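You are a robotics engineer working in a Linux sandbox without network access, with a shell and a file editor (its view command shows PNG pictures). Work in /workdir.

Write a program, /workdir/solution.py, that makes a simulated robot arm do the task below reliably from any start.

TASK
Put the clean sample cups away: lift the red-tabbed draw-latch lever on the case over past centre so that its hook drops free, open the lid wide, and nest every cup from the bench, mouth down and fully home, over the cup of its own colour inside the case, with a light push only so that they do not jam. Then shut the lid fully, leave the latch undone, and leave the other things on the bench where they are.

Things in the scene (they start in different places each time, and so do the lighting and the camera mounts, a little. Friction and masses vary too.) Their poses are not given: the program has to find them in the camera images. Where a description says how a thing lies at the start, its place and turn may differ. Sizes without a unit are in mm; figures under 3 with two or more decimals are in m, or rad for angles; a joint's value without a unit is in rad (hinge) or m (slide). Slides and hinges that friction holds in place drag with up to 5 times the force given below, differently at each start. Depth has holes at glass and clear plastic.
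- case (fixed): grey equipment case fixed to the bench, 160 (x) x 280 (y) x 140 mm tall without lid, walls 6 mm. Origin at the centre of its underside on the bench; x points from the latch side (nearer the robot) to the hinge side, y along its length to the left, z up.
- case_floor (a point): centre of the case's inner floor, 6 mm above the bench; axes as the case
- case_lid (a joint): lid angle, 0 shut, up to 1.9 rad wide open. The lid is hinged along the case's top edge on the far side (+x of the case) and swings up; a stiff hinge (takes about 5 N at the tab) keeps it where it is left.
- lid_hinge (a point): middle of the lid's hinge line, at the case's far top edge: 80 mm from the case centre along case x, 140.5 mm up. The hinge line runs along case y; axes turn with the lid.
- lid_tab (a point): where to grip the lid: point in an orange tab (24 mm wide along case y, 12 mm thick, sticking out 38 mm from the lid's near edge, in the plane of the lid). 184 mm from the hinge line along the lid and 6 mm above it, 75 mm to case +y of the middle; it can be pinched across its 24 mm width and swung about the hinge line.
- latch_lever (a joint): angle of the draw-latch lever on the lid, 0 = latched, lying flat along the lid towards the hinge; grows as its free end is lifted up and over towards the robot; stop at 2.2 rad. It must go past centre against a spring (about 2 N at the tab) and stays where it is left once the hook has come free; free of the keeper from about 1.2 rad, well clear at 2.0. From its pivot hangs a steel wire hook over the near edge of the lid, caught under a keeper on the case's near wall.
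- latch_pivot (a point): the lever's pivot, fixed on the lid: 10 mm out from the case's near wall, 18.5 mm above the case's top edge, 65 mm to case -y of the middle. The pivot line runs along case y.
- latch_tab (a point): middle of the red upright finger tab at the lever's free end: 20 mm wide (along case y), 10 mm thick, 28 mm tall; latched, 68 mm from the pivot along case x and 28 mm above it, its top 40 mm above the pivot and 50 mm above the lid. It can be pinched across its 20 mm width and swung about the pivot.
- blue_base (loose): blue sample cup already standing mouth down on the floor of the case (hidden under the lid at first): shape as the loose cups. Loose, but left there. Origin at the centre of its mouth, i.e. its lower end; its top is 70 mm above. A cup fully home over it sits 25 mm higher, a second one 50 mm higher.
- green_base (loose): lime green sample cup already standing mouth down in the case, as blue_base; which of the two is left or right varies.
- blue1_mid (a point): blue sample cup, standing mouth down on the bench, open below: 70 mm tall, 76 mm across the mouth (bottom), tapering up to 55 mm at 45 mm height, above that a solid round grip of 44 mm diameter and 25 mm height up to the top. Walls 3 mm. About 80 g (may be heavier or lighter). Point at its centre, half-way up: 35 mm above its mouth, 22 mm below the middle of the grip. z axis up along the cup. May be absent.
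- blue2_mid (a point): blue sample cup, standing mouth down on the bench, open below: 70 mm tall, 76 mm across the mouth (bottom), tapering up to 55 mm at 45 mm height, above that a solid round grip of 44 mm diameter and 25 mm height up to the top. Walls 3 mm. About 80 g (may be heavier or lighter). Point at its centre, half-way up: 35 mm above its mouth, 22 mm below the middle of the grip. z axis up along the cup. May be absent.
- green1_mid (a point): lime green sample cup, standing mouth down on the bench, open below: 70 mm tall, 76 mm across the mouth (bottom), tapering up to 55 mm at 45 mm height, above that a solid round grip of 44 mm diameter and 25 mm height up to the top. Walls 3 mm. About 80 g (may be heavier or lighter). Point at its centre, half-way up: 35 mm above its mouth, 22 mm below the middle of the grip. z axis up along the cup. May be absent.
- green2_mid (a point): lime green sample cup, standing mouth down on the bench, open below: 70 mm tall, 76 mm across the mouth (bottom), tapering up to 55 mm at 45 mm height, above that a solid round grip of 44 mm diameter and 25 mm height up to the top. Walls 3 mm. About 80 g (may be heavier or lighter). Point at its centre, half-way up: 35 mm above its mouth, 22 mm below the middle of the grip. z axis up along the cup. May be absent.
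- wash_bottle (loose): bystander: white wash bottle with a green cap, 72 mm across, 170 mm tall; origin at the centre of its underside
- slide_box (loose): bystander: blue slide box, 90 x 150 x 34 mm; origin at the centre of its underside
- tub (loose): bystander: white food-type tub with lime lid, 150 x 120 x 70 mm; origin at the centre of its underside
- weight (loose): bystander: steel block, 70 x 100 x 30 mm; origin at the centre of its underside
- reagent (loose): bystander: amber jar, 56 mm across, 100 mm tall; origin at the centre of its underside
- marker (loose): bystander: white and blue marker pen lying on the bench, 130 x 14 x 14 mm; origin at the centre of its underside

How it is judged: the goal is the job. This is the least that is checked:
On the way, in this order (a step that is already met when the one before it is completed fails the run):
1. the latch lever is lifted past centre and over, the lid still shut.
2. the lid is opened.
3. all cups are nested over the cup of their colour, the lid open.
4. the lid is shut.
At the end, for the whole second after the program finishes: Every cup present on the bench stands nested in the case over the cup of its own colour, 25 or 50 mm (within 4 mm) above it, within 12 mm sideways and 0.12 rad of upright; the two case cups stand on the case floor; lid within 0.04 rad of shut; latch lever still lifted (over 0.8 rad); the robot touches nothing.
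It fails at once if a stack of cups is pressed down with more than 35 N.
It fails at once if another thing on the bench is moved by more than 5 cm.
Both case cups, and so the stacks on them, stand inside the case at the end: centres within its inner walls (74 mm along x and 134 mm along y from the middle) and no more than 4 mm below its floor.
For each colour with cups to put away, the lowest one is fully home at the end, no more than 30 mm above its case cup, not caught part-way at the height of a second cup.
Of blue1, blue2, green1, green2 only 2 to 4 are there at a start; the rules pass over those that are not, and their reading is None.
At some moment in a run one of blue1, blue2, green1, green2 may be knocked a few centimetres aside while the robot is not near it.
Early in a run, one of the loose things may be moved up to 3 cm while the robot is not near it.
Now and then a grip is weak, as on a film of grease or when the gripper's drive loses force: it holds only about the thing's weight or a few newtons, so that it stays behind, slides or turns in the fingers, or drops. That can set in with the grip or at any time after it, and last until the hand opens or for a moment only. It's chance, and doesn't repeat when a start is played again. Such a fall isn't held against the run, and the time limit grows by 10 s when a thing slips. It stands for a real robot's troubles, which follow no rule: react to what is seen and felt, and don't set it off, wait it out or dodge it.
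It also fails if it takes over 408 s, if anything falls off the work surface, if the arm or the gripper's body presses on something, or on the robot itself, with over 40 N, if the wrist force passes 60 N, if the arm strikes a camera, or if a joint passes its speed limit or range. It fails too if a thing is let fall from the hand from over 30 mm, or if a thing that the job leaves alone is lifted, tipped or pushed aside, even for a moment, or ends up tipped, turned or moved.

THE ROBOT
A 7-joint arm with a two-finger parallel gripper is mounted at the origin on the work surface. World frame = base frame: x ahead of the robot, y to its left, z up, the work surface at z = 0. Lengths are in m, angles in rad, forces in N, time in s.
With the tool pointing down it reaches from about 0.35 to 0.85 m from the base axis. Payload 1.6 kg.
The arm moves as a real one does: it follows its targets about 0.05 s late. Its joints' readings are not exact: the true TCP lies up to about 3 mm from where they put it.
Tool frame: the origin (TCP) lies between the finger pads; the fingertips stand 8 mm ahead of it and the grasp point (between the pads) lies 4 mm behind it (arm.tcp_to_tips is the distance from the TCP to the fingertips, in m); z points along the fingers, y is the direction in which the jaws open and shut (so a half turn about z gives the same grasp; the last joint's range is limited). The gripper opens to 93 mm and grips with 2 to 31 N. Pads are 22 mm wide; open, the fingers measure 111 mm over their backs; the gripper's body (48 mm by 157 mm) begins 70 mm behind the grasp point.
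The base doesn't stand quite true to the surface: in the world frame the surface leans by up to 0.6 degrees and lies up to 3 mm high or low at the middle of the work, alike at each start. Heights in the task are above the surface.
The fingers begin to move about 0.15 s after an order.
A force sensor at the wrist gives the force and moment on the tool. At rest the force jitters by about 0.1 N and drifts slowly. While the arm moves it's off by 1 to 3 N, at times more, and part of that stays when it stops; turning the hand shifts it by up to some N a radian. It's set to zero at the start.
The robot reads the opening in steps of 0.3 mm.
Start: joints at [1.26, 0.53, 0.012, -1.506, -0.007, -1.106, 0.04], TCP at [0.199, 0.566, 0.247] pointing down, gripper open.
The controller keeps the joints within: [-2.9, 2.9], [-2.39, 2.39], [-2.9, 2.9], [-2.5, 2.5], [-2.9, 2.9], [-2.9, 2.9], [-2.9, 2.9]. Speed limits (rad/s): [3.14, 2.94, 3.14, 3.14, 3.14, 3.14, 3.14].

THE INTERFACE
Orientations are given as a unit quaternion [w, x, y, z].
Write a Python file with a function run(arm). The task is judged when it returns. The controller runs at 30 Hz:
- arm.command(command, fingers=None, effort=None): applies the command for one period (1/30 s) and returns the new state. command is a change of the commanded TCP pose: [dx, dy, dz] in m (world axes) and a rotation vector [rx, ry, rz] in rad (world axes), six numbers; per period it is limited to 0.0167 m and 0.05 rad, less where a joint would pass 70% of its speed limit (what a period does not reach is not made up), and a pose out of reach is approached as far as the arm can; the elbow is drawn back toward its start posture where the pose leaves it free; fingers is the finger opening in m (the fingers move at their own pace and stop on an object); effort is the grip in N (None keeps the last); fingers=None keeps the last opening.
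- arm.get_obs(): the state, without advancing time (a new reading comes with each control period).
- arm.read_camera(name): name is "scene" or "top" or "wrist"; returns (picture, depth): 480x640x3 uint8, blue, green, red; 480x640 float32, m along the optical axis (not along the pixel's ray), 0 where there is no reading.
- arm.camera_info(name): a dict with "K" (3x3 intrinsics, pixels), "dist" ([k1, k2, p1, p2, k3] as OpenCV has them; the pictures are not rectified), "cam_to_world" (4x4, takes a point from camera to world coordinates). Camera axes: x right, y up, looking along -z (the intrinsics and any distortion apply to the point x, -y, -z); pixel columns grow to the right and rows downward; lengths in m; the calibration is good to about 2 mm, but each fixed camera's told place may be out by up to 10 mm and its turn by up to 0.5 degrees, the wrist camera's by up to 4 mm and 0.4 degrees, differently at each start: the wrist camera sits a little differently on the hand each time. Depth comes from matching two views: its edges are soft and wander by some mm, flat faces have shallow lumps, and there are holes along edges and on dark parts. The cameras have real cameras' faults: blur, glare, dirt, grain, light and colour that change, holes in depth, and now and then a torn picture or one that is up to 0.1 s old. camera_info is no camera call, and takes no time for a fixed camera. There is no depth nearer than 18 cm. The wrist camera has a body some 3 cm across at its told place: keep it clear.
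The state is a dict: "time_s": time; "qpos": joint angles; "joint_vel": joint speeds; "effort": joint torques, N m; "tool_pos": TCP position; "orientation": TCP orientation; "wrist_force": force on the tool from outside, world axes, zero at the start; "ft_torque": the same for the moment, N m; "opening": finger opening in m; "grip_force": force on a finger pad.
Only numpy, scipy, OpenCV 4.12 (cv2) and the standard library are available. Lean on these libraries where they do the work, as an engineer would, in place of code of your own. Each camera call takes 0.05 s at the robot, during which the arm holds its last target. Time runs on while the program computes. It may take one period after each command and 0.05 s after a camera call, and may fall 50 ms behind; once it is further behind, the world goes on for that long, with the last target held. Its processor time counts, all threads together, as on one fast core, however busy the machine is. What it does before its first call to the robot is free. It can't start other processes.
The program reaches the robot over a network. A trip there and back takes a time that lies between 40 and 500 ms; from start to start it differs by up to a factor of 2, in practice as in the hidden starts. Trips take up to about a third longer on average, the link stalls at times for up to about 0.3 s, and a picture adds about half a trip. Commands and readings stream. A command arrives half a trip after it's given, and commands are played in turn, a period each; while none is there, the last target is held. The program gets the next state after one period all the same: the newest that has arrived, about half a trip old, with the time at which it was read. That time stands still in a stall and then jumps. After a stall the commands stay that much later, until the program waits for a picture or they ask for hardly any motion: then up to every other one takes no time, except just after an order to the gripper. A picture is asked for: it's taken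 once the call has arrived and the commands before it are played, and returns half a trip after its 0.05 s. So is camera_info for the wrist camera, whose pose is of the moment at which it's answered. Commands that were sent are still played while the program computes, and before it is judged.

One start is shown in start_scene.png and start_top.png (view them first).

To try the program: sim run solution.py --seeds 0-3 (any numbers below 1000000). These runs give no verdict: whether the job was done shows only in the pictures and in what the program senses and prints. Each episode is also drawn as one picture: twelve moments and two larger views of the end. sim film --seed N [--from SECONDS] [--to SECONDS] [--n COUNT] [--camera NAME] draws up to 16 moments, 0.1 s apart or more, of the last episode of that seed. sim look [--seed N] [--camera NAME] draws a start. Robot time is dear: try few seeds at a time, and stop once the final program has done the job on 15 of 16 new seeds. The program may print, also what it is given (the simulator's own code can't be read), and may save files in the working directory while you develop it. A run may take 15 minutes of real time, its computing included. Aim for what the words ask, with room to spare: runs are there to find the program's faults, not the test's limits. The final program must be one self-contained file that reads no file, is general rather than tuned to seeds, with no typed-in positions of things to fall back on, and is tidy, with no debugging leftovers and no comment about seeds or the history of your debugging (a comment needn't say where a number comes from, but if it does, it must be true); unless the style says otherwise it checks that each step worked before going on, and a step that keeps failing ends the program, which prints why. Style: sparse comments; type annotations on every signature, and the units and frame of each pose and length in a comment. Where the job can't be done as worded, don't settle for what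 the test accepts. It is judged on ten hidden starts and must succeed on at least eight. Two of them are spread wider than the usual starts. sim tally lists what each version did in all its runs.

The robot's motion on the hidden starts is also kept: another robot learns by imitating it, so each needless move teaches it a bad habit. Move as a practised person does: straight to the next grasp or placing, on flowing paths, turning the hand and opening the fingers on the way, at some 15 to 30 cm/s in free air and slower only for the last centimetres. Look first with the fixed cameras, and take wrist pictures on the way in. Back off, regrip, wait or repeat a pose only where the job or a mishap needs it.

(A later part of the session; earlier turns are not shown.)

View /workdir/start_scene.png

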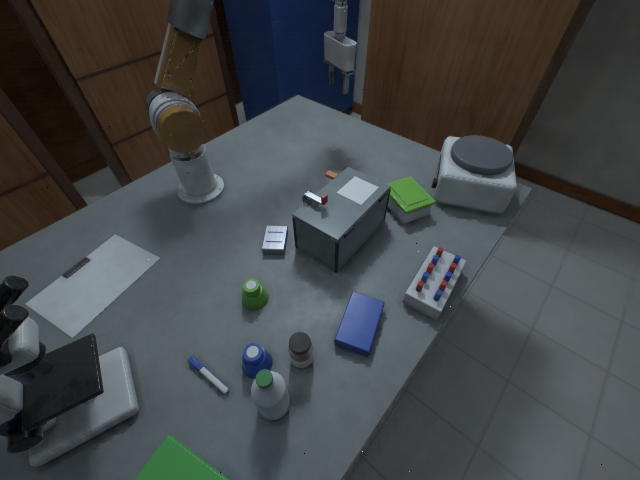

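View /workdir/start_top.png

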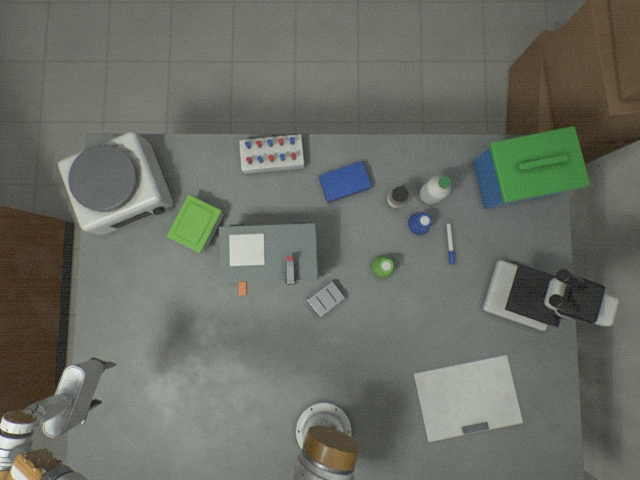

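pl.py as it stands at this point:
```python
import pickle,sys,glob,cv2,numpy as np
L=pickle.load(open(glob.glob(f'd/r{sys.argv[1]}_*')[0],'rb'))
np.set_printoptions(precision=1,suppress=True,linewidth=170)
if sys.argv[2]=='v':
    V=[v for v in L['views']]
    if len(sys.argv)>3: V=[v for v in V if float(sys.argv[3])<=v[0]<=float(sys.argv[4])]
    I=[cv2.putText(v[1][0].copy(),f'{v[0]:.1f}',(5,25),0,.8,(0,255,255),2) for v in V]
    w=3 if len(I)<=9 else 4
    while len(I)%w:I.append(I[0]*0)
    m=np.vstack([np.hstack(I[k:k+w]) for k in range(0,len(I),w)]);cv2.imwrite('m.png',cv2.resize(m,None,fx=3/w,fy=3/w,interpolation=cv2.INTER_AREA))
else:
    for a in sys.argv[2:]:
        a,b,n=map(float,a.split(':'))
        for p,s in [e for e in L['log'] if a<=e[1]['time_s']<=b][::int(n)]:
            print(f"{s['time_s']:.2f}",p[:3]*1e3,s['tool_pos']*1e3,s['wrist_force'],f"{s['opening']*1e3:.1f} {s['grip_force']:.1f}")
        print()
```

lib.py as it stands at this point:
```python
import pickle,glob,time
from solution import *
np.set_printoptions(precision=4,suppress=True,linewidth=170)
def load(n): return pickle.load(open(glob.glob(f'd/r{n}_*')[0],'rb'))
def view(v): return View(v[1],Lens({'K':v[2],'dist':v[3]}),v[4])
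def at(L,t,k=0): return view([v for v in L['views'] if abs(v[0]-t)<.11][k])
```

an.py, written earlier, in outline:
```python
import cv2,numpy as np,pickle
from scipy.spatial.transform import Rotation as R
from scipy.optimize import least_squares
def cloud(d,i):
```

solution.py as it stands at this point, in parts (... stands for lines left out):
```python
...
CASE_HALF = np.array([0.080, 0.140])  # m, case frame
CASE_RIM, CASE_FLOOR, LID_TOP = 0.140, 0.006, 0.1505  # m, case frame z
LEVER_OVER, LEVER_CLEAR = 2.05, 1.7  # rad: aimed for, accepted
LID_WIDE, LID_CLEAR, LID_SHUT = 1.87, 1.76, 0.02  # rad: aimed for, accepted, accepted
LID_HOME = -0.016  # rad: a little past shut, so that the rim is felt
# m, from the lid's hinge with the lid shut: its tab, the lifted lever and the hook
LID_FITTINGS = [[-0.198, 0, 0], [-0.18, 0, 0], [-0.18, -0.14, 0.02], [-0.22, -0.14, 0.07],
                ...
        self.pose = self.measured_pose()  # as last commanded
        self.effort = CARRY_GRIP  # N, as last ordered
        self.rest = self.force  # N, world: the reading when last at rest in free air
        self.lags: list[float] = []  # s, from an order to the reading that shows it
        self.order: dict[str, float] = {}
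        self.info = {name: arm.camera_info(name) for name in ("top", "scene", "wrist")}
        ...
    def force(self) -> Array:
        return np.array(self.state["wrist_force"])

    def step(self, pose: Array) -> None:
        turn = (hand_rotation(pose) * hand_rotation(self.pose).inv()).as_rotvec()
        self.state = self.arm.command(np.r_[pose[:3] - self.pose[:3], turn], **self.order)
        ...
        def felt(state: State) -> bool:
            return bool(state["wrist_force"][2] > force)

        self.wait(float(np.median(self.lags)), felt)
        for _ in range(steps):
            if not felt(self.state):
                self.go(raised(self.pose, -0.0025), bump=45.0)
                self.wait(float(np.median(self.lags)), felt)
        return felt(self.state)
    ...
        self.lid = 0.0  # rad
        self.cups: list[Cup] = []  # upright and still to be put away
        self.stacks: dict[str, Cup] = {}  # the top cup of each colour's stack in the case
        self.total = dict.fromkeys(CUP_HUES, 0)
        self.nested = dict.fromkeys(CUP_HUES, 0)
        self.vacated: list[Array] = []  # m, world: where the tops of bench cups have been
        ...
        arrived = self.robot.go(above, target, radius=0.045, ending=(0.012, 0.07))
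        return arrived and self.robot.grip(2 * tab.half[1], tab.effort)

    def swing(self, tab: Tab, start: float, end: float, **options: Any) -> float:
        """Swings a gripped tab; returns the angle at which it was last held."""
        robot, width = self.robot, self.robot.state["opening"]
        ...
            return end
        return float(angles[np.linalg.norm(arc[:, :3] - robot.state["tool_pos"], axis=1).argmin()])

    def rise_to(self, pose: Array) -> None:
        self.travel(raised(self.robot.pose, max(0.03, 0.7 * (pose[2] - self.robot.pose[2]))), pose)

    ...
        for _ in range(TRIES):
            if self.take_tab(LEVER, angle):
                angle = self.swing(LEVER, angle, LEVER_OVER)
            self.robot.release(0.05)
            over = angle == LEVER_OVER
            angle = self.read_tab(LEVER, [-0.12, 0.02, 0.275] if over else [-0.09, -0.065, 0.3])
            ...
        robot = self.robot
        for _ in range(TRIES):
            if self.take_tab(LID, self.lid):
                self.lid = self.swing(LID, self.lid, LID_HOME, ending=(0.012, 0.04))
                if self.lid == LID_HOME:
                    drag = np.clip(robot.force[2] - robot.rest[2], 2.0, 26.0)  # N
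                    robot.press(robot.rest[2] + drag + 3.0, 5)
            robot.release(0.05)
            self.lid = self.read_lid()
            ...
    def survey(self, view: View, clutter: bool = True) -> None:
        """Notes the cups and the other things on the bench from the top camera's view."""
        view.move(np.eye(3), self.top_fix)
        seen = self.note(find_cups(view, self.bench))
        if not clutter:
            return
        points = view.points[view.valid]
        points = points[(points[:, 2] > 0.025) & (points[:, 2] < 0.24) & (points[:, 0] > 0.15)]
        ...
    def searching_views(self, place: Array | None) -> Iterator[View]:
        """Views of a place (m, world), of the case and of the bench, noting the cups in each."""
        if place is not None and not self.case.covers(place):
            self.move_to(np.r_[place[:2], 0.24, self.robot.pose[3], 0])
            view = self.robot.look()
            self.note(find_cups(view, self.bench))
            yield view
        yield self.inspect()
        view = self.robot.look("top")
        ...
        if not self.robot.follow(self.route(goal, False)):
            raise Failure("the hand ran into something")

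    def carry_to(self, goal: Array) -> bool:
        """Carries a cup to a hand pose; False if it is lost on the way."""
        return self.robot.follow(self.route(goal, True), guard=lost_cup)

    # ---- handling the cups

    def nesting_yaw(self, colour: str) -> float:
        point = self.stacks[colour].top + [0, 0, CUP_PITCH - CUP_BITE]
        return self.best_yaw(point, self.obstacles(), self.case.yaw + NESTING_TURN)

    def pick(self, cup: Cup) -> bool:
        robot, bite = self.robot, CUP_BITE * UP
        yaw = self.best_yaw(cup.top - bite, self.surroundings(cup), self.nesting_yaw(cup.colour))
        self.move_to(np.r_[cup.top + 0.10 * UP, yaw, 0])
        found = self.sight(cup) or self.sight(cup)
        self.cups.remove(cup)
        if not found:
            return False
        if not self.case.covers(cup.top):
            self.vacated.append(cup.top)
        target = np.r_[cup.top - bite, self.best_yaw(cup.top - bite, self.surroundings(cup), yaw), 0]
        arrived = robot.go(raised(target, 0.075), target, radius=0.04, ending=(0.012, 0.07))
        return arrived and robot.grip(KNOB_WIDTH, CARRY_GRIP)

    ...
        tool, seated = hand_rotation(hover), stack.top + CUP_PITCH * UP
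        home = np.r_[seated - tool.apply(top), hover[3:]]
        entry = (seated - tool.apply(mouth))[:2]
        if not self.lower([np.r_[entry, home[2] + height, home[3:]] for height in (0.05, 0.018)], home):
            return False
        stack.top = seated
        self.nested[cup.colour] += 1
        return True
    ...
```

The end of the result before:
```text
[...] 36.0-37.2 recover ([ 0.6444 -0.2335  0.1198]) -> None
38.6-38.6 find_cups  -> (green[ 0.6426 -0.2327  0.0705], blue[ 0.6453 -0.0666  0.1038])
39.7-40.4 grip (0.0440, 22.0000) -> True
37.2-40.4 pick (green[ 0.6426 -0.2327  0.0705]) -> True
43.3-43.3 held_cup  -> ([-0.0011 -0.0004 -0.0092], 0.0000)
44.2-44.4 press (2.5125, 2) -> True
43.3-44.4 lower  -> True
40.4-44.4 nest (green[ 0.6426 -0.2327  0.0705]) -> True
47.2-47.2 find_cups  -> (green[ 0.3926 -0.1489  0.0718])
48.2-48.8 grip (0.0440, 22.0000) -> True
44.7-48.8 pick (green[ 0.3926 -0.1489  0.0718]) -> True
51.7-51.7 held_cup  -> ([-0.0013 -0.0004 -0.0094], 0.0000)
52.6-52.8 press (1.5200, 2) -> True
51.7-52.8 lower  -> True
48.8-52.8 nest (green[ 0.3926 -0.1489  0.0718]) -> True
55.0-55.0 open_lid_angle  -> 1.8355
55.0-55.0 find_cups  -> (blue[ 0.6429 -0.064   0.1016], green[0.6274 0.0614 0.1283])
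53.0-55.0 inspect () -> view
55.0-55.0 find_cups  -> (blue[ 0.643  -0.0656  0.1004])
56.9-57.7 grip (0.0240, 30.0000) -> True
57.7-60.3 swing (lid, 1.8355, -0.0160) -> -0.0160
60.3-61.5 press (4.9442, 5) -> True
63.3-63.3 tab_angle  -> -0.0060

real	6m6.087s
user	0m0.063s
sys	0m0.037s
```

```bash
cd /workdir; python3 pl.py 8 29.2:30.8:2 34.7:36:2 59.8:62:3; python3 pl.py 7 23.5:24.5:2; cat > tr.py <<'E'
from lib import *
import sys
rows=[]
for n in sys.argv[1:]:
    L=load(n);P=np.array([s['tool_pos'] for p,s in L['log']]);t=np.array([s['time_s'] for p,s in L['log']]);C=np.array([p for p,s in L['log']]);F=np.array([s['wrist_force'] for p,s in L['log']])
    im=np.full((420,1900,3),255,'uint8')
    for i in range(1,len(P)):
        col=tuple(int(c) for c in cv2.applyColorMap(np.uint8([[255*i/len(P)]]),cv2.COLORMAP_TURBO)[0,0])
        f=lambda p:(int(380-p[1]*650),int(600-p[0]*650));g=lambda p:(int(1000-p[1]*650),int(400-p[2]*900))
        cv2.line(im,f(P[i-1]),f(P[i]),col,1);cv2.line(im,g(P[i-1]),g(P[i]),col,1)
        if t[i]-t[i-1]<.25: h=lambda k,v:(int(1270+t[k]*620/t[-1]),int(v));sp=lambda k:400-np.linalg.norm(C[k,:3]-C[k-1,:3])*30*600;cv2.line(im,h(i-1,sp(max(i-1,1))),h(i,sp(i)),(0,0,0),1);cv2.line(im,h(i-1,180-5*np.linalg.norm(F[i-1])),h(i,180-5*np.linalg.norm(F[i])),(0,0,255),1)
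    rows.append(im)
cv2.imwrite('m.png',np.vstack(rows))
E
python3 tr.py 6 7 8
```

View /workdir/m.png

View /workdir/pics/film_10_3.png

```text
29.20 [ 647.3 -236.2   61. ] [ 647.7 -236.    61.7] [ 0.3 -0.7 -0.2] 66.0 0.0
29.26 [ 647.3 -236.2   61. ] [ 647.7 -236.    61.7] [ 0.5 -0.7 -0.1] 64.9 0.0
29.33 [ 647.3 -236.2   61. ] [ 647.7 -236.    61.7] [ 0.4 -0.9 -0.1] 49.7 0.0
29.41 [ 647.3 -236.2   61. ] [ 647.7 -236.1   61.7] [ 0.5 -0.7  0.8] 43.3 22.0
29.48 [ 647.3 -236.2   61.1] [ 647.7 -236.1   61.7] [ 0.3 -0.6  0.6] 43.3 22.0
29.54 [ 647.3 -236.2   62.3] [ 647.7 -236.1   61.7] [ 0.4 -0.7  0.6] 43.3 22.0
29.60 [ 647.3 -236.2   65.9] [ 647.7 -236.1   61.7] [ 0.6 -0.8  0.1] 43.9 5.2
29.66 [ 647.3 -236.2   73. ] [ 647.7 -236.1   61.7] [ 0.5 -0.7  0.2] 43.9 2.4
29.73 [ 647.3 -236.2   83.7] [ 647.6 -236.1   61.5] [ 0.6 -0.6  0.3] 43.9 2.2
29.79 [ 647.3 -236.2   97.9] [ 647.6 -236.1   61.4] [ 0.6 -0.7 -0.1] 43.9 2.2
29.87 [ 647.3 -236.2  114.9] [ 647.4 -236.    61.5] [ 1.  -0.7 -0.3] 43.9 2.2
29.93 [ 647.3 -236.2  133.3] [ 646.3 -235.7   62.7] [ 1.4 -1.  -0.7] 43.9 2.2
30.01 [ 647.3 -236.   152. ] [ 645.3 -235.5   67.9] [ 0.4 -1.  -1.1] 43.9 2.2
30.06 [ 647.2 -234.6  170.5] [ 645.3 -235.4   74.4] [ 0.8 -0.4 -1.4] 43.3 1.9
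30.11 [ 646.9 -230.5  187.8] [ 645.6 -235.3   83.7] [ 0.8 -0.5 -0.7] 18.4 0.0
30.20 [ 646.7 -227.   199.5] [ 646.4 -235.2  106.1] [-0.1 -1.7 -0.8] 2.6 0.0
30.26 [ 646.6 -225.5  204.6] [ 646.8 -235.3  122.7] [-0.4 -0.5  0.3] 0.9 0.0
30.33 [ 646.6 -225.5  204.6] [ 647.2 -235.5  145. ] [-0.2 -1.8 -0.5] 0.6 0.0
30.41 [ 646.6 -225.5  204.6] [ 647.4 -235.   166.8] [ 0.4 -2.3 -0.5] 0.6 0.0
30.47 [ 646.6 -225.5  204.6] [ 647.1 -233.5  182.7] [ 0.9 -2.8 -0.4] 0.6 0.0
30.50 [ 646.6 -225.5  204.7] [ 647.1 -231.9  191. ] [-0. -1. -1.] 0.6 0.0
30.59 [ 646.6 -225.6  205.9] [ 647.7 -227.1  207.6] [ 0.7 -1.4  1.5] 0.6 0.0
30.66 [ 646.6 -225.6  209.5] [ 648.1 -225.6  210.4] [ 0.4 -0.8  1. ] 0.6 0.0
30.73 [ 646.6 -226.   216.6] [ 647.7 -225.4  208.1] [ 0.6 -0.9  0.5] 0.6 0.0
30.79 [ 646.6 -227.3  225.8] [ 647.  -225.1  204.8] [ 0.5 -0.4  0.1] 8.6 0.0

34.73 [ 645.  -234.4   60.4] [ 645.4 -234.3   61.2] [ 0.3 -0.7 -0.5] 59.4 0.0
34.76 [ 645.  -234.4   60.4] [ 645.4 -234.3   61.2] [ 0.8 -0.7 -0.6] 51.7 0.0
34.83 [ 645.  -234.4   60.4] [ 645.4 -234.3   61.2] [ 0.6 -0.4  0.6] 43.3 22.0
34.92 [ 645.  -234.4   60.6] [ 645.4 -234.3   61.2] [ 0.8 -0.6  0.6] 43.3 22.0
34.97 [ 645.  -234.4   61.7] [ 645.4 -234.3   61.2] [ 0.8 -0.6  0.3] 43.6 16.5
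35.06 [ 645.  -234.4   65.4] [ 645.3 -234.3   61.1] [ 0.8 -0.6  0. ] 43.9 2.1
35.12 [ 645.  -234.4   72.4] [ 645.3 -234.4   60.9] [ 0.9 -0.9 -0.1] 43.9 2.0
35.19 [ 645.  -234.4   83.1] [ 645.2 -234.4   60.7] [ 0.7 -1.1 -0. ] 43.9 1.9
35.25 [ 645.  -234.4   97.3] [ 645.2 -234.4   60.7] [ 0.5 -0.7 -0.2] 43.9 1.9
35.31 [ 645.  -234.4  114.3] [ 645.1 -234.3   60.7] [ 0.6 -0.9 -0.2] 43.9 1.9
35.38 [ 645.  -234.4  132.8] [ 644.3 -234.1   61.6] [ 0.6 -0.7 -0.2] 43.9 1.9
35.46 [ 645.  -234.3  151.4] [ 643.4 -233.8   64.3] [ 0.2 -0.5 -1.6] 43.9 1.9
35.52 [ 644.9 -232.9  170. ] [ 642.8 -233.7   71.2] [ 0.2 -0.7 -1.9] 43.6 1.9
35.56 [ 644.6 -228.9  187.3] [ 642.9 -233.8   76.6] [ 0.3 -0.4 -0.5] 38.7 0.0
35.62 [ 644.3 -223.   201.3] [ 643.5 -233.7   88.7] [-0.1 -1.2 -1.6] 12.1 0.0
35.71 [ 644.1 -219.7  209. ] [ 644.2 -233.5  112.6] [ 1.3 -1.2 -0.3] 1.7 0.0
35.76 [ 644.  -219.   210.6] [ 644.6 -233.5  127.2] [ 0.6 -1.1 -0.3] 0.6 0.0
35.84 [ 644.  -219.   210.6] [ 645.  -233.6  151.9] [-0.  -1.4 -0.9] 0.6 0.0
35.89 [ 644.  -219.   210.6] [ 645.1 -233.2  166.3] [ 0.4 -0.7 -0.4] 0.6 0.0
35.96 [ 644.  -219.   210.6] [ 644.8 -231.4  184.4] [ 0.2 -0.6  1.2] 0.6 0.0

59.81 [535.2  71.  164.2] [558.9  68.4 235.9] [-6.1 -7.   8.1] 23.8 30.0
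59.89 [534.   71.  154.7] [551.9  68.2 223.6] [-7.3 -5.6  7.6] 23.8 30.0
60.01 [533.6  71.  150. ] [543.5  68.1 205.3] [-8.2 -7.1  6.2] 23.8 30.0
60.09 [533.4  71.  146. ] [538.6  68.  191.5] [-7.5 -6.8  6.1] 23.8 30.0
60.22 [533.3  71.  142.6] [533.5  67.9 170.7] [-7.2 -7.3  4. ] 23.8 30.0
60.27 [533.2  71.  141.3] [532.   67.9 162.3] [-6.6 -5.8  2.2] 23.8 30.0
60.41 [533.2  71.  141.3] [530.7  67.9 151.2] [-6.9 -7.1  2.6] 23.8 30.0
60.47 [533.2  71.  141.3] [530.6  67.9 149. ] [-7.6 -6.9  3.2] 23.8 30.0
60.60 [533.2  71.  141.3] [530.3  67.9 144.7] [-7.2 -6.4  2.5] 23.8 30.0
60.72 [533.2  71.  141.3] [530.2  67.9 141.6] [-7.  -7.   2.3] 23.8 30.0
60.80 [533.2  71.  141.3] [530.2  67.9 141.2] [-6.9 -7.   2.6] 23.8 30.0
60.92 [533.2  71.  141.2] [530.2  67.9 141.2] [-7.  -6.8  2.2] 23.8 30.0
61.00 [533.2  71.  139.9] [530.2  67.9 141.2] [-6.9 -6.6  2. ] 23.8 30.0
61.10 [533.2  71.  138.9] [530.2  67.9 141.2] [-6.8 -7.1  2. ] 23.8 30.0
61.22 [533.2  71.  138.8] [530.2  67.9 141.2] [-6.8 -6.9  1.9] 23.8 30.0
61.30 [533.2  71.  138.8] [530.2  67.9 141.2] [-7.6 -6.9  3.4] 23.8 30.0
61.40 [533.2  71.  138.8] [530.1  67.9 140.3] [-7.8 -7.   3.1] 23.8 30.0
61.50 [533.2  71.  138.8] [530.1  67.9 139.5] [-8.8 -6.  13.3] 23.8 30.0
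61.61 [533.2  71.  138.8] [530.1  67.9 139.5] [-8.5 -6.2 12.4] 23.8 30.0
61.71 [533.2  71.  138.8] [530.1  67.9 139.5] [-8.5 -5.9 12.4] 23.8 30.0
61.80 [533.2  71.  140.1] [530.1  67.9 139.5] [-8.4 -5.9 12. ] 23.8 30.0
61.90 [533.2  71.  146.8] [530.1  67.9 139.5] [-7.7 -6.  11.5] 23.8 22.0

23.52 [558.4 111.8  97.7] [558.7 111.6 132.6] [ 4.7 -1.7 -1. ] 43.6 22.0
23.59 [558.4 111.8  95.2] [558.1 111.5 120.1] [ 6.2 -2.6 -0.4] 43.6 22.0
23.64 [558.4 111.8  92.9] [557.9 111.4 112.4] [ 4.4 -2.6 -1.3] 43.9 6.0
23.73 [558.4 111.8  91.3] [557.5 111.4 101.9] [ 4.7 -3.  -0.9] 43.9 6.0
23.77 [558.4 111.8  90.5] [557.3 111.4  97.7] [ 5.  -2.7 -0.7] 43.9 6.0
23.84 [558.4 111.8  90.4] [557.7 111.5  94.8] [ 5.3 -3.1 -0.7] 43.9 6.0
23.93 [558.4 111.8  90.4] [558.6 111.8  93.7] [ 5.2 -3.3 -0.8] 43.9 6.0
23.99 [558.4 111.8  90.4] [559.  111.9  92.9] [ 3.5 -2.6  7.7] 43.9 6.0
24.05 [558.4 111.8  90.4] [559.2 111.9  92.6] [ 2.9 -2.8 11.6] 43.9 6.0
24.06 [558.4 111.8  90.4] [559.2 111.9  92.6] [ 2.8 -2.9 10.9] 43.9 6.0
24.06 [558.4 111.8  90.4] [559.2 111.9  92.6] [ 2.8 -2.9 10.9] 43.9 6.0
24.06 [558.4 111.8  90.5] [559.2 111.9  92.6] [ 2.8 -2.9 10.9] 43.9 6.0
24.32 [558.4 111.8  91.7] [559.3 111.9  92.6] [ 2.8 -2.9 10.4] 43.9 6.0
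24.39 [558.4 111.8  95.3] [559.3 111.9  92.6] [ 2.8 -3.  10.5] 43.9 6.0
24.44 [558.4 111.8 102.4] [559.3 111.9  92.6] [ 2.5 -3.  11.3] 43.6 22.0
```

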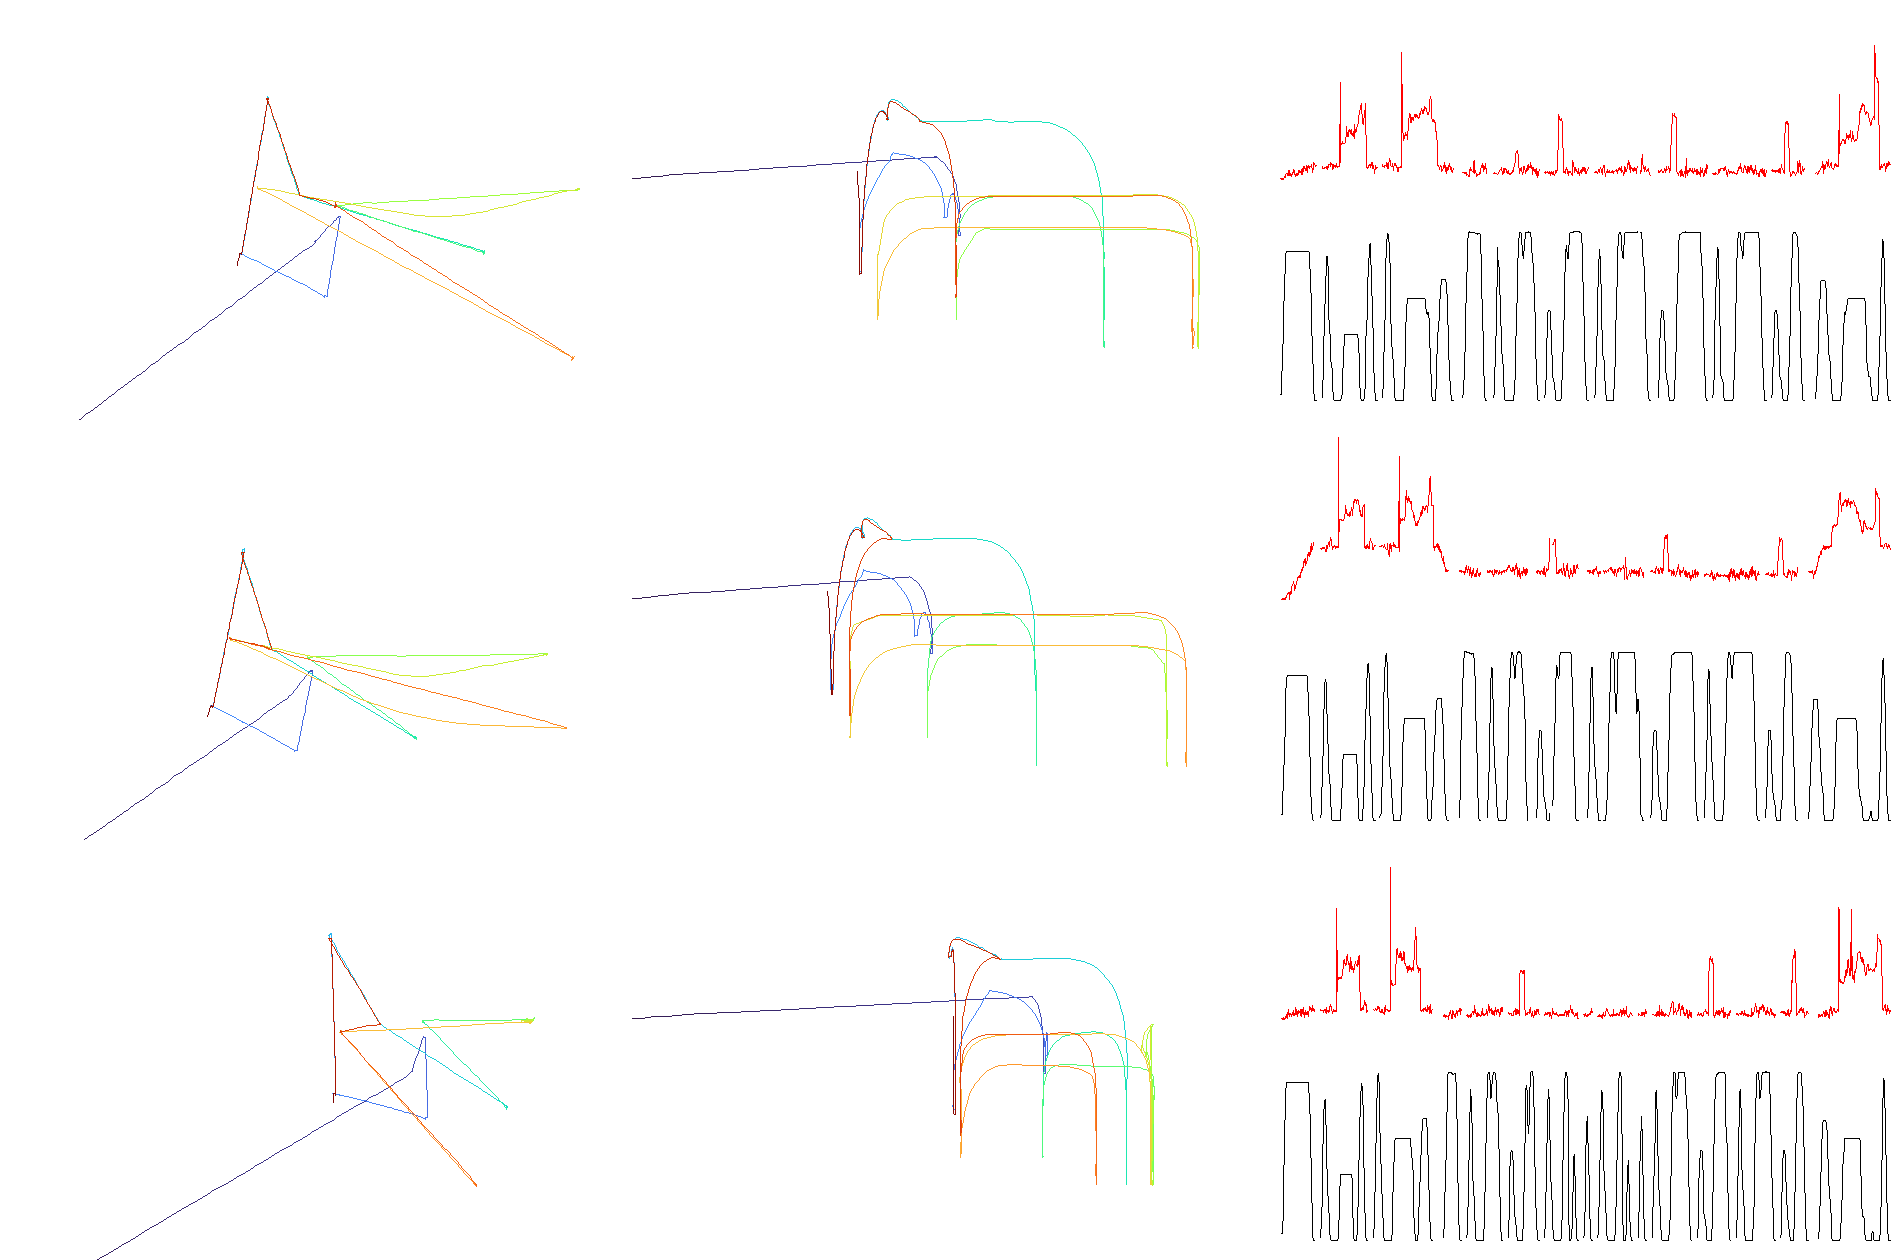

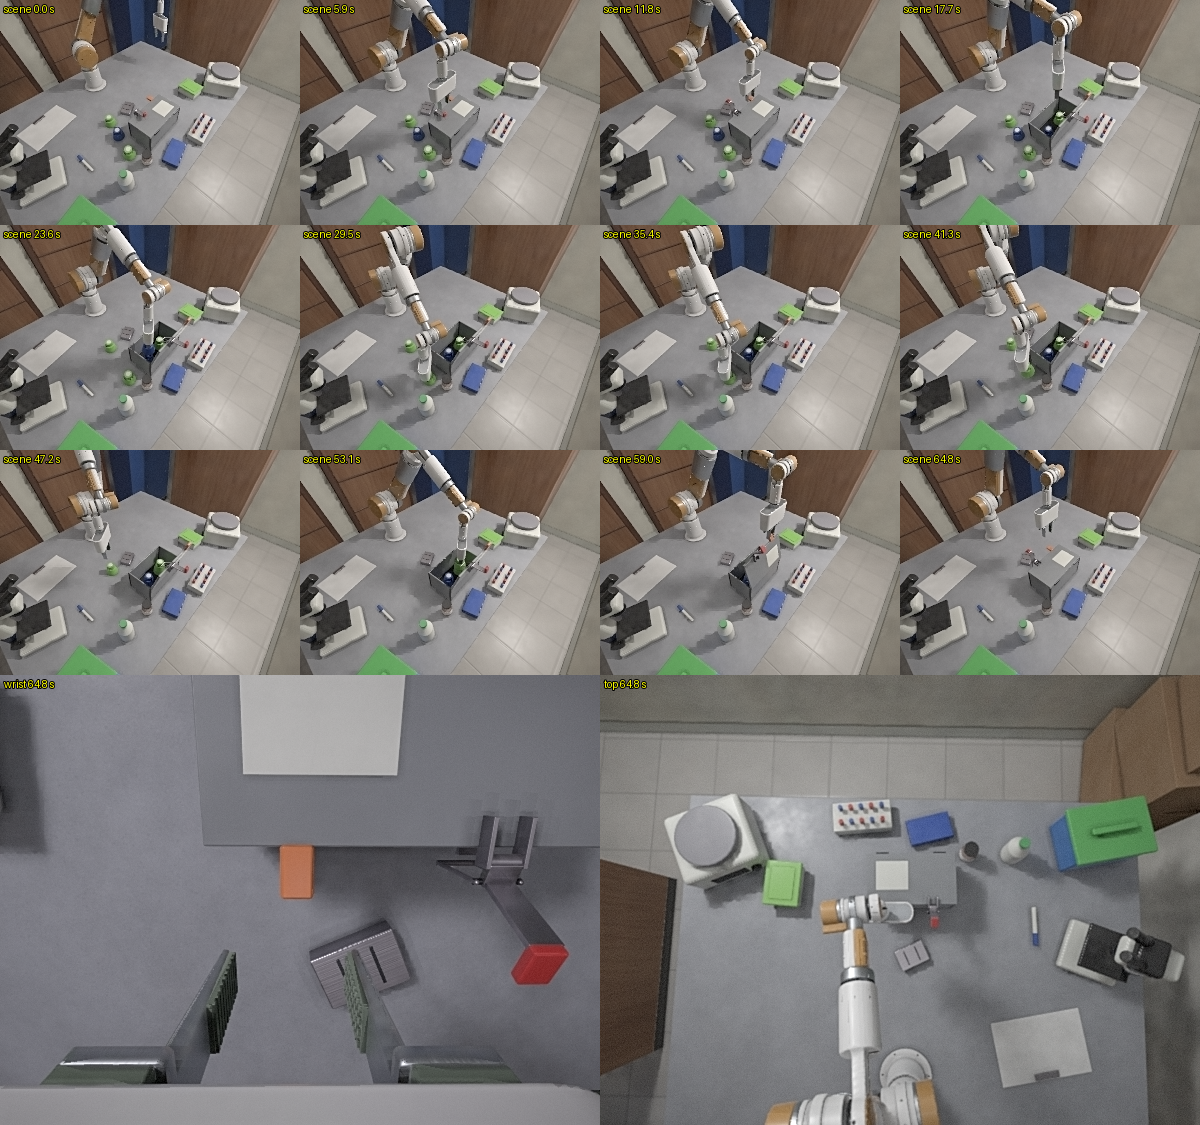

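```bash
cd /workdir; python3 - <<'E'
exec(open('ed.py').read())
rep("LID_SHUT = 1.87,","LID_SHUT = 1.885,")
rep("LID_HOME = -0.016 ","LID_HOME = -0.035 ")
rep("    def step(self",'''    @property
    def weak(self) -> bool:
        """Whether the grip has lost most of the force that was ordered."""
        return bool(self.state["grip_force"] < 0.3 * self.effort)

    @property
    def lag(self) -> float:
        """The usual time (s) from an order to the reading that shows it."""
        return float(np.median(self.lags))

    def step(self''')
s=s.replace("self.wait(float(np.median(self.lags)), felt)","self.wait(self.lag, felt)")
rep("  # s, from an order to the reading that shows it","  # s")
span("    def swing(","    def rise_to(",'''    def drag(self) -> float:
        """The upward force (N) on the hand."""
        return float(self.robot.force[2] - self.robot.rest[2])

    def swing(self, tab: Tab, start: float, end: float) -> float:
        """Swings a gripped tab; returns the angle at which it was last held.

        An end below 0 presses it shut, slowly and with a grip that lets the fingers slide.
        """
        robot, width = self.robot, self.robot.state["opening"]
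        angles = np.linspace(start, end, 80)
        arc = np.array([self.tab_pose(tab, angle) for angle in angles])

        def slipping(state: State) -> bool:
            if end < 0 and robot.effort == tab.effort and robot.pose[2] < arc[-1, 2] + 0.008:
                robot.fingers(0.0, float(np.clip(1.2 * self.drag(), 9.0, tab.effort - 1)))
            return robot.weak or state["opening"] < width - 0.006

        if robot.follow(arc, tab.speed, (0.015, 0.04) if end < 0 else (0, 0), slipping, bump=45.0):
            return end
        return float(angles[np.linalg.norm(arc[:, :3] - robot.state["tool_pos"], axis=1).argmin()])

''')
rep("self.swing(LID, self.lid, LID_HOME, ending=(0.012, 0.04))","self.swing(LID, self.lid, LID_HOME)")
span("                    drag = np.clip","            robot.release(0.05)","                    robot.press(robot.rest[2] + np.clip(self.drag(), 2.0, 26.0) + 3.0, 4)\n")
span("    def carry_to(","    # ---- handling the cups",'''    def carry_to(self, goal: Array) -> bool:
        """Carries a cup to a hand pose; False if it is lost on the way."""
        robot, start = self.robot, self.robot.pose
        path = self.route(goal, True)

        def failing(state: State) -> bool:
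            return lost_cup(state) or (robot.weak and robot.pose[2] < start[2] + 0.008 < goal[2])

        for _ in range(TRIES):
            if robot.follow(path, guard=failing):
                return True
            if lost_cup(robot.state) or not robot.weak:
                return False
            # The grip gave way while the knob was still between the pads: take hold afresh.
            robot.go(start)
            robot.release(CUP_OPENING)
            robot.wait(2.0, lambda state: state["opening"] > CUP_OPENING - 0.002)
            if not robot.grip(KNOB_WIDTH, CARRY_GRIP):
                return False
        return False

''')
rep('''        self.move_to(np.r_[cup.top + 0.10 * UP, yaw, 0])
        found = self.sight(cup) or self.sight(cup)
''','''        hover = np.r_[cup.top + 0.10 * UP, yaw, 0]
        found = cup in self.just_seen and np.linalg.norm((hover - robot.pose)[[0, 1, 3]]) < 0.04
        if not found:
            self.move_to(hover)
            found = self.sight(cup) or self.sight(cup)
        self.just_seen = []
''')
rep("        self.total = ","        self.just_seen: list[Cup] = []  # in a search picture taken from where the hand is\n        self.total = ")
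rep("""            self.note(find_cups(view, self.bench))
            yield view
        yield self.inspect()""","""            self.just_seen = self.note(find_cups(view, self.bench))
            yield view
        yield self.inspect()""")
rep("np.r_[place[:2], 0.24,","np.r_[place[:2], 0.22,")
rep('''        if not self.lower([np.r_[entry, home[2] + height, home[3:]] for height in (0.05, 0.018)], home):
            return False
''','''        way = [np.r_[entry, home[2] + height, home[3:]] for height in (0.05, 0.018)]
        if robot.weak or top[2] > gripped[2] + 0.002:
            # It may drop yet: make sure of it before the fingers get down to where its top would be.
            robot.go(way[0], np.r_[entry, max(seated[2] + 0.008, home[2]), home[3:]], radius=0.015,
                     speed=0.15, guard=lost_cup)
            robot.wait(robot.lag, lost_cup)
            way = []
        if lost_cup(robot.state) or not self.lower(way, home):
            return False
''')
save()
E
cat > inj.py <<'E'

_plan=[0.38,0.5,0.62,0.72]; _n=[0]; _seen=set()
_oc=Job.nest
def _nest(s,cup):
    key=(cup.colour,s.nested[cup.colour])
    if key not in _seen:
        _seen.add(key); f=_plan[_n[0]%4]; _n[0]+=1
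        _D.update(on=True,start=s.robot.pose.copy(),goal=s.stacks[cup.colour].top,f=f,k=0)
    r=_oc(s,cup); _D['on']=False; return r
Job.nest=_nest
_D={'on':False}
_os2=Robot.step
def _s2(s,p):
    if _D['on']:
        u=np.linalg.norm(p[:2]-_D['start'][:2])/np.linalg.norm(_D['goal'][:2]-_D['start'][:2])
        if u>_D['f']-0.35 or _D['k']:
            if _D['k']==0: s.order={'fingers':0.048}; _L['ev'].append((0,0,f'INJECT {_t():.1f} {p}'))
            if _D['k']==5: s.order={'fingers':0.0}; _D['on']=False
            _D['k']+=1
    _os2(s,p)
Robot.step=_s2
E
cat solution.py dbg.py inj.py > inject.py; time sim run inject.py --seeds 4-6;  tail -n 200 d/e9_* d/e1[01]_* | grep -v -e best_yaw -e take_tab -e grip -e press -e lower | cut -c1-220
```

```text
seed 4: ran (76.69 s, 0.82 s of it while the program computed)
  peaks (forces smoothed over 0.04 s; joint_speed as a share of its limit): {'wrist_N': 14.92, 'joint_speed': 0.35}
  printed:
    Stopped: there is no room to stand a fallen cup up.
    d/r10_4156.pkl
seed 5: ran (63.05 s, 0.14 s of it while the program computed)
  peaks (forces smoothed over 0.04 s; joint_speed as a share of its limit): {'wrist_N': 45.54, 'joint_speed': 0.29}
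  printed:
    Done: the cups are nested and the lid is shut.
    d/r11_4143.pkl
seed 6: ran (72.42 s, 0.12 s of it while the program computed)
  peaks (forces smoothed over 0.04 s; joint_speed as a share of its limit): {'wrist_N': 25.94, 'joint_speed': 0.3}
  printed:
    Done: the cups are nested and the lid is shut.
    d/r9_4153.pkl
seed 4 drawn, picture: /workdir/pics/film_13_4.png
seed 5 drawn, picture: /workdir/pics/film_13_5.png
seed 6 drawn, picture: /workdir/pics/film_13_6.png
3 run
==> d/e9_4153.txt <==
0.0-0.0 mount_error  -> [0.0015 0.0008 0.    ]
0.0-0.0 find_case  -> Case(origin=array([0.5876, 0.1986, 0.    ]), yaw=-0.07999999999999918)
4.0-4.0 refine_case  -> Case(origin=array([0.5951, 0.2049, 0.0047]), yaw=-0.047922505657037186)
4.0-4.0 find_cups  -> (blue[ 0.4309 -0.3049  0.0733], green[ 0.6001 -0.3997  0.0746], green[ 0.6008 -0.2029  0.0746])
5.7-7.3 swing (latch lever, 0.0000, 2.0500) -> 2.0500
9.0-9.0 tab_angle  -> 2.0100
10.7-13.2 swing (lid, 0.0000, 1.8850) -> 1.8850
15.5-15.5 open_lid_angle  -> 1.8362
15.5-15.5 find_cups  -> (green[0.5917 0.1375 0.0795], blue[0.6052 0.2667 0.0815])
15.5-15.5 find_cups  -> (blue[ 0.4312 -0.3043  0.0757], green[ 0.6003 -0.4004  0.074 ], green[ 0.601  -0.2026  0.0755], green[0.5962 0.1367 0.0805])
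18.6-18.6 find_cups  -> (green[ 0.5963 -0.2056  0.0728])
15.5-20.1 pick (green[ 0.5963 -0.2056  0.0728]) -> True
INJECT 21.0 [ 0.5961 -0.194   0.2217  0.6521 -0.    ]
20.1-21.9 nest (green[ 0.5963 -0.2056  0.0728]) -> False
23.4-23.4 find_cups  -> (green[0.5948 0.1361 0.0822], green[ 0.6005 -0.1524  0.0723])
22.1-23.4 recover ([ 0.5945 -0.0674  0.2305]) -> None
24.8-24.8 find_cups  -> (green[ 0.6009 -0.1542  0.0731])
23.4-26.3 pick (green[ 0.6009 -0.1542  0.0731]) -> True
29.3-29.3 held_cup  -> ([-0.0006 -0.001  -0.0093], 0.0000)
26.3-30.3 nest (green[ 0.6009 -0.1542  0.0731]) -> True
33.7-33.7 find_cups  -> (blue[ 0.4294 -0.2912  0.0726], green[ 0.5936 -0.4054  0.0723])
30.5-35.2 pick (blue[ 0.4294 -0.2912  0.0726]) -> True
INJECT 36.2 [ 0.4567 -0.2047  0.2271  0.6521 -0.    ]
35.2-37.0 nest (blue[ 0.4294 -0.2912  0.0726]) -> False
38.4-38.4 find_cups  -> (blue[ 0.4756 -0.1429  0.0721])
37.2-38.4 recover ([ 0.497  -0.075   0.2314]) -> None
39.7-39.7 find_cups  -> (blue[ 0.4764 -0.1441  0.0733])
38.4-41.3 pick (blue[ 0.4764 -0.1441  0.0733]) -> True
44.4-44.4 held_cup  -> ([-0.0014 -0.001  -0.0094], 0.0000)
41.3-45.4 nest (blue[ 0.4764 -0.1441  0.0733]) -> True
49.5-49.5 find_cups  -> (green[ 0.5944 -0.4048  0.0723])
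45.7-51.1 pick (green[ 0.5944 -0.4048  0.0723]) -> True
INJECT 52.3 [ 0.5937 -0.2566  0.2297  0.6521  0.    ]
51.1-53.1 nest (green[ 0.5944 -0.4048  0.0723]) -> False
54.5-54.5 find_cups  -> (green[ 0.6016 -0.2021  0.0722])
53.3-54.5 recover ([ 0.5935 -0.1205  0.2321]) -> None
55.9-55.9 find_cups  -> (green[ 0.6022 -0.2036  0.0729])
54.5-57.5 pick (green[ 0.6022 -0.2036  0.0729]) -> True
60.3-60.3 held_cup  -> ([-0.0007 -0.001  -0.0092], 0.0000)
57.5-61.3 nest (green[ 0.6022 -0.2036  0.0729]) -> True
63.4-63.4 open_lid_angle  -> 1.8392
63.4-63.4 find_cups  -> (green[0.5911 0.1398 0.1303], blue[0.606  0.2687 0.1073])
61.5-63.4 inspect () -> view
63.4-63.4 find_cups  -> (green[0.5989 0.1293 0.1253], blue[0.6093 0.261  0.1054])
65.7-68.4 swing (lid, 1.8392, -0.0350) -> -0.0350
71.0-71.0 tab_angle  -> -0.0020

==> d/e10_4156.txt <==
0.0-0.0 mount_error  -> [ 0.003  -0.0012  0.    ]
0.0-0.0 find_case  -> Case(origin=array([0.5347, 0.1609, 0.    ]), yaw=-0.15999999999999925)
4.3-4.3 refine_case  -> Case(origin=array([ 0.5398,  0.1605, -0.002 ]), yaw=-0.17162408874649313)
4.3-4.3 find_cups  -> (green[ 0.4857 -0.3026  0.0644], blue[ 0.5096 -0.1693  0.0684], blue[ 0.5766 -0.3549  0.0708], green[ 0.6911 -0.1021  0.067 ])
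6.0-7.7 swing (latch lever, 0.0000, 2.0500) -> 2.0500
9.5-9.5 tab_angle  -> 2.0300
11.3-13.7 swing (lid, 0.0000, 1.8850) -> 1.8850
15.9-15.9 open_lid_angle  -> 1.8996
15.9-15.9 find_cups  -> (blue[ 0.5021 -0.1535  0.0627], blue[0.5338 0.0987 0.0719], green[0.5495 0.2189 0.0736])
15.9-15.9 find_cups  -> (green[ 0.4856 -0.302   0.0662], blue[ 0.5018 -0.1533  0.0685], blue[0.534  0.0978 0.0726], blue[ 0.5768 -0.3551  0.0701], green[ 0.6917 -0.1023  0.0636])
19.1-19.1 find_cups  -> (green[ 0.6947 -0.1023  0.066 ])
15.9-20.6 pick (green[ 0.6947 -0.1023  0.066 ]) -> True
INJECT 21.3 [ 0.6816 -0.0998  0.173   0.5284  0.    ]
20.6-22.1 nest (green[ 0.6947 -0.1023  0.066 ]) -> False
23.7-23.7 find_cups  -> (blue[ 0.5805 -0.3578  0.0629], blue[ 0.504  -0.1547  0.0656], blue[0.536  0.0982 0.0748], green[ 0.6603 -0.0973  0.0662])
22.4-23.7 recover ([ 0.5734 -0.0774  0.2259]) -> None
25.2-25.2 find_cups  -> (green[ 0.6602 -0.0984  0.0659])
23.7-26.8 pick (green[ 0.6602 -0.0984  0.0659]) -> True
30.0-30.0 held_cup  -> ([-0.0004 -0.     -0.0094], 0.0000)
26.8-31.1 nest (green[ 0.6602 -0.0984  0.0659]) -> True
34.2-34.2 find_cups  -> (green[ 0.4893 -0.3059  0.0649], blue[ 0.5051 -0.1565  0.0665], blue[ 0.5811 -0.3599  0.0641])
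31.4-35.8 pick (blue[ 0.5051 -0.1565  0.0665]) -> True
INJECT 36.8 [ 0.5095 -0.1179  0.2226  0.5284  0.    ]
35.8-37.6 nest (blue[ 0.5051 -0.1565  0.0665]) -> False
39.4-39.4 find_cups  -> (blue[ 0.5147 -0.0543  0.0658], blue[0.5357 0.0983 0.0739])
37.9-39.4 recover ([ 0.5211 -0.0143  0.224 ]) -> None
41.0-41.0 find_cups  -> (blue[ 0.5162 -0.0566  0.0673], blue[0.5377 0.0962 0.0748])
39.4-42.6 pick (blue[ 0.5162 -0.0566  0.0673]) -> True
45.1-45.1 held_cup  -> ([-0.0002  0.     -0.0093], 0.0000)
42.6-46.2 nest (blue[ 0.5162 -0.0566  0.0673]) -> True
49.3-49.3 find_cups  -> (green[ 0.4906 -0.3062  0.0659], blue[ 0.5822 -0.3596  0.0656])
46.4-50.9 pick (green[ 0.4906 -0.3062  0.0659]) -> True
INJECT 52.1 [ 0.5069 -0.1605  0.223   0.5284  0.    ]
50.9-52.9 nest (green[ 0.4906 -0.3062  0.0659]) -> False
54.5-54.5 find_cups  -> (blue[0.5341 0.1003 0.0992], green[ 0.5202 -0.1152  0.0654])
53.1-54.5 recover ([ 0.5211 -0.0348  0.225 ]) -> None
56.0-56.0 find_cups  -> (green[ 0.521  -0.1162  0.0663])
54.5-57.8 pick (green[ 0.521  -0.1162  0.0663]) -> True
62.5-62.5 held_cup  -> ([-0.0007  0.     -0.0093], 0.0000)
57.8-63.6 nest (green[ 0.521  -0.1162  0.0663]) -> True
67.2-67.2 find_cups  -> (blue[ 0.5823 -0.3588  0.065 ])
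63.8-68.8 pick (blue[ 0.5823 -0.3588  0.065 ]) -> True
INJECT 70.2 [ 0.564  -0.1842  0.223   0.5284  0.    ]
68.8-71.1 nest (blue[ 0.5823 -0.3588  0.065 ]) -> False
72.7-72.7 find_cups  -> (blue[0.5341 0.1001 0.0992])
72.7-72.7 fallen_cup  -> blue[ 0.6593 -0.2139  0.0155]
74.8-74.8 fallen_cup  -> blue[ 0.6625 -0.2145  0.0156]

==> d/e11_4143.txt <==
0.0-0.0 mount_error  -> [0.004 0.    0.   ]
0.0-0.0 find_case  -> Case(origin=array([0.6059, 0.1476, 0.    ]), yaw=-0.07999999999999918)
4.5-4.5 refine_case  -> Case(origin=array([ 0.612 ,  0.1467, -0.0001]), yaw=-0.09443006892001213)
4.5-4.5 find_cups  -> (green[ 0.4441 -0.1813  0.0726], green[ 0.5296 -0.3577  0.0697])
6.3-7.9 swing (latch lever, 0.0000, 2.0500) -> 2.0500
9.8-9.8 tab_angle  -> 2.0460
11.6-14.0 swing (lid, 0.0000, 1.8850) -> 1.8850
16.3-16.3 open_lid_angle  -> 1.8566
16.3-16.3 find_cups  -> (green[0.5942 0.0936 0.074 ], blue[0.6055 0.2079 0.0761])
16.3-16.3 find_cups  -> (green[ 0.4439 -0.1807  0.0761], green[ 0.5296 -0.3573  0.0701], green[0.5992 0.0906 0.0811])
19.6-19.6 find_cups  -> (green[ 0.5267 -0.3589  0.0667], green[ 0.4419 -0.1824  0.0681])
16.3-21.2 pick (green[ 0.4419 -0.1824  0.0681]) -> True
INJECT 22.1 [ 0.4476 -0.1723  0.2169  0.6056  0.    ]
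21.2-22.9 nest (green[ 0.4419 -0.1824  0.0681]) -> False
24.6-24.6 find_cups  -> (green[ 0.5257 -0.3565  0.0649], green[ 0.4631 -0.1463  0.0674])
23.2-24.6 recover ([ 0.5067 -0.0644  0.2262]) -> None
26.2-26.2 find_cups  -> (green[ 0.5263 -0.359   0.0665], green[ 0.4641 -0.1484  0.0687])
24.6-27.8 pick (green[ 0.4641 -0.1484  0.0687]) -> True
30.8-30.8 held_cup  -> ([-0.001  -0.0005 -0.0096], 0.0000)
27.8-33.6 nest (green[ 0.4641 -0.1484  0.0687]) -> True
37.0-37.0 find_cups  -> (green[ 0.5291 -0.3588  0.0672])
33.9-38.8 pick (green[ 0.5291 -0.3588  0.0672]) -> True
INJECT 39.8 [ 0.5395 -0.2864  0.2247  0.5056  0.    ]
38.8-40.7 nest (green[ 0.5291 -0.3588  0.0672]) -> False
42.4-42.4 find_cups  -> (green[ 0.5465 -0.2215  0.0672])
41.0-42.4 recover ([ 0.5581 -0.1581  0.2265]) -> None
43.9-43.9 find_cups  -> (green[ 0.547  -0.2234  0.0682])
42.4-45.5 pick (green[ 0.547  -0.2234  0.0682]) -> True
50.4-50.4 held_cup  -> ([-0.0011 -0.0006 -0.0093], 0.0000)
45.5-51.6 nest (green[ 0.547  -0.2234  0.0682]) -> True
53.8-53.8 open_lid_angle  -> 1.8607
53.8-53.8 find_cups  -> (green[0.5954 0.0962 0.1258], blue[0.6069 0.2075 0.0777])
51.8-53.8 inspect () -> view
53.8-53.8 find_cups  -> (blue[0.6039 0.2012 0.0729])
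56.7-59.4 swing (lid, 1.8607, -0.0350) -> -0.0350
61.5-61.5 tab_angle  -> -0.0100

real	5m46.846s
user	0m0.066s
sys	0m0.012s
```

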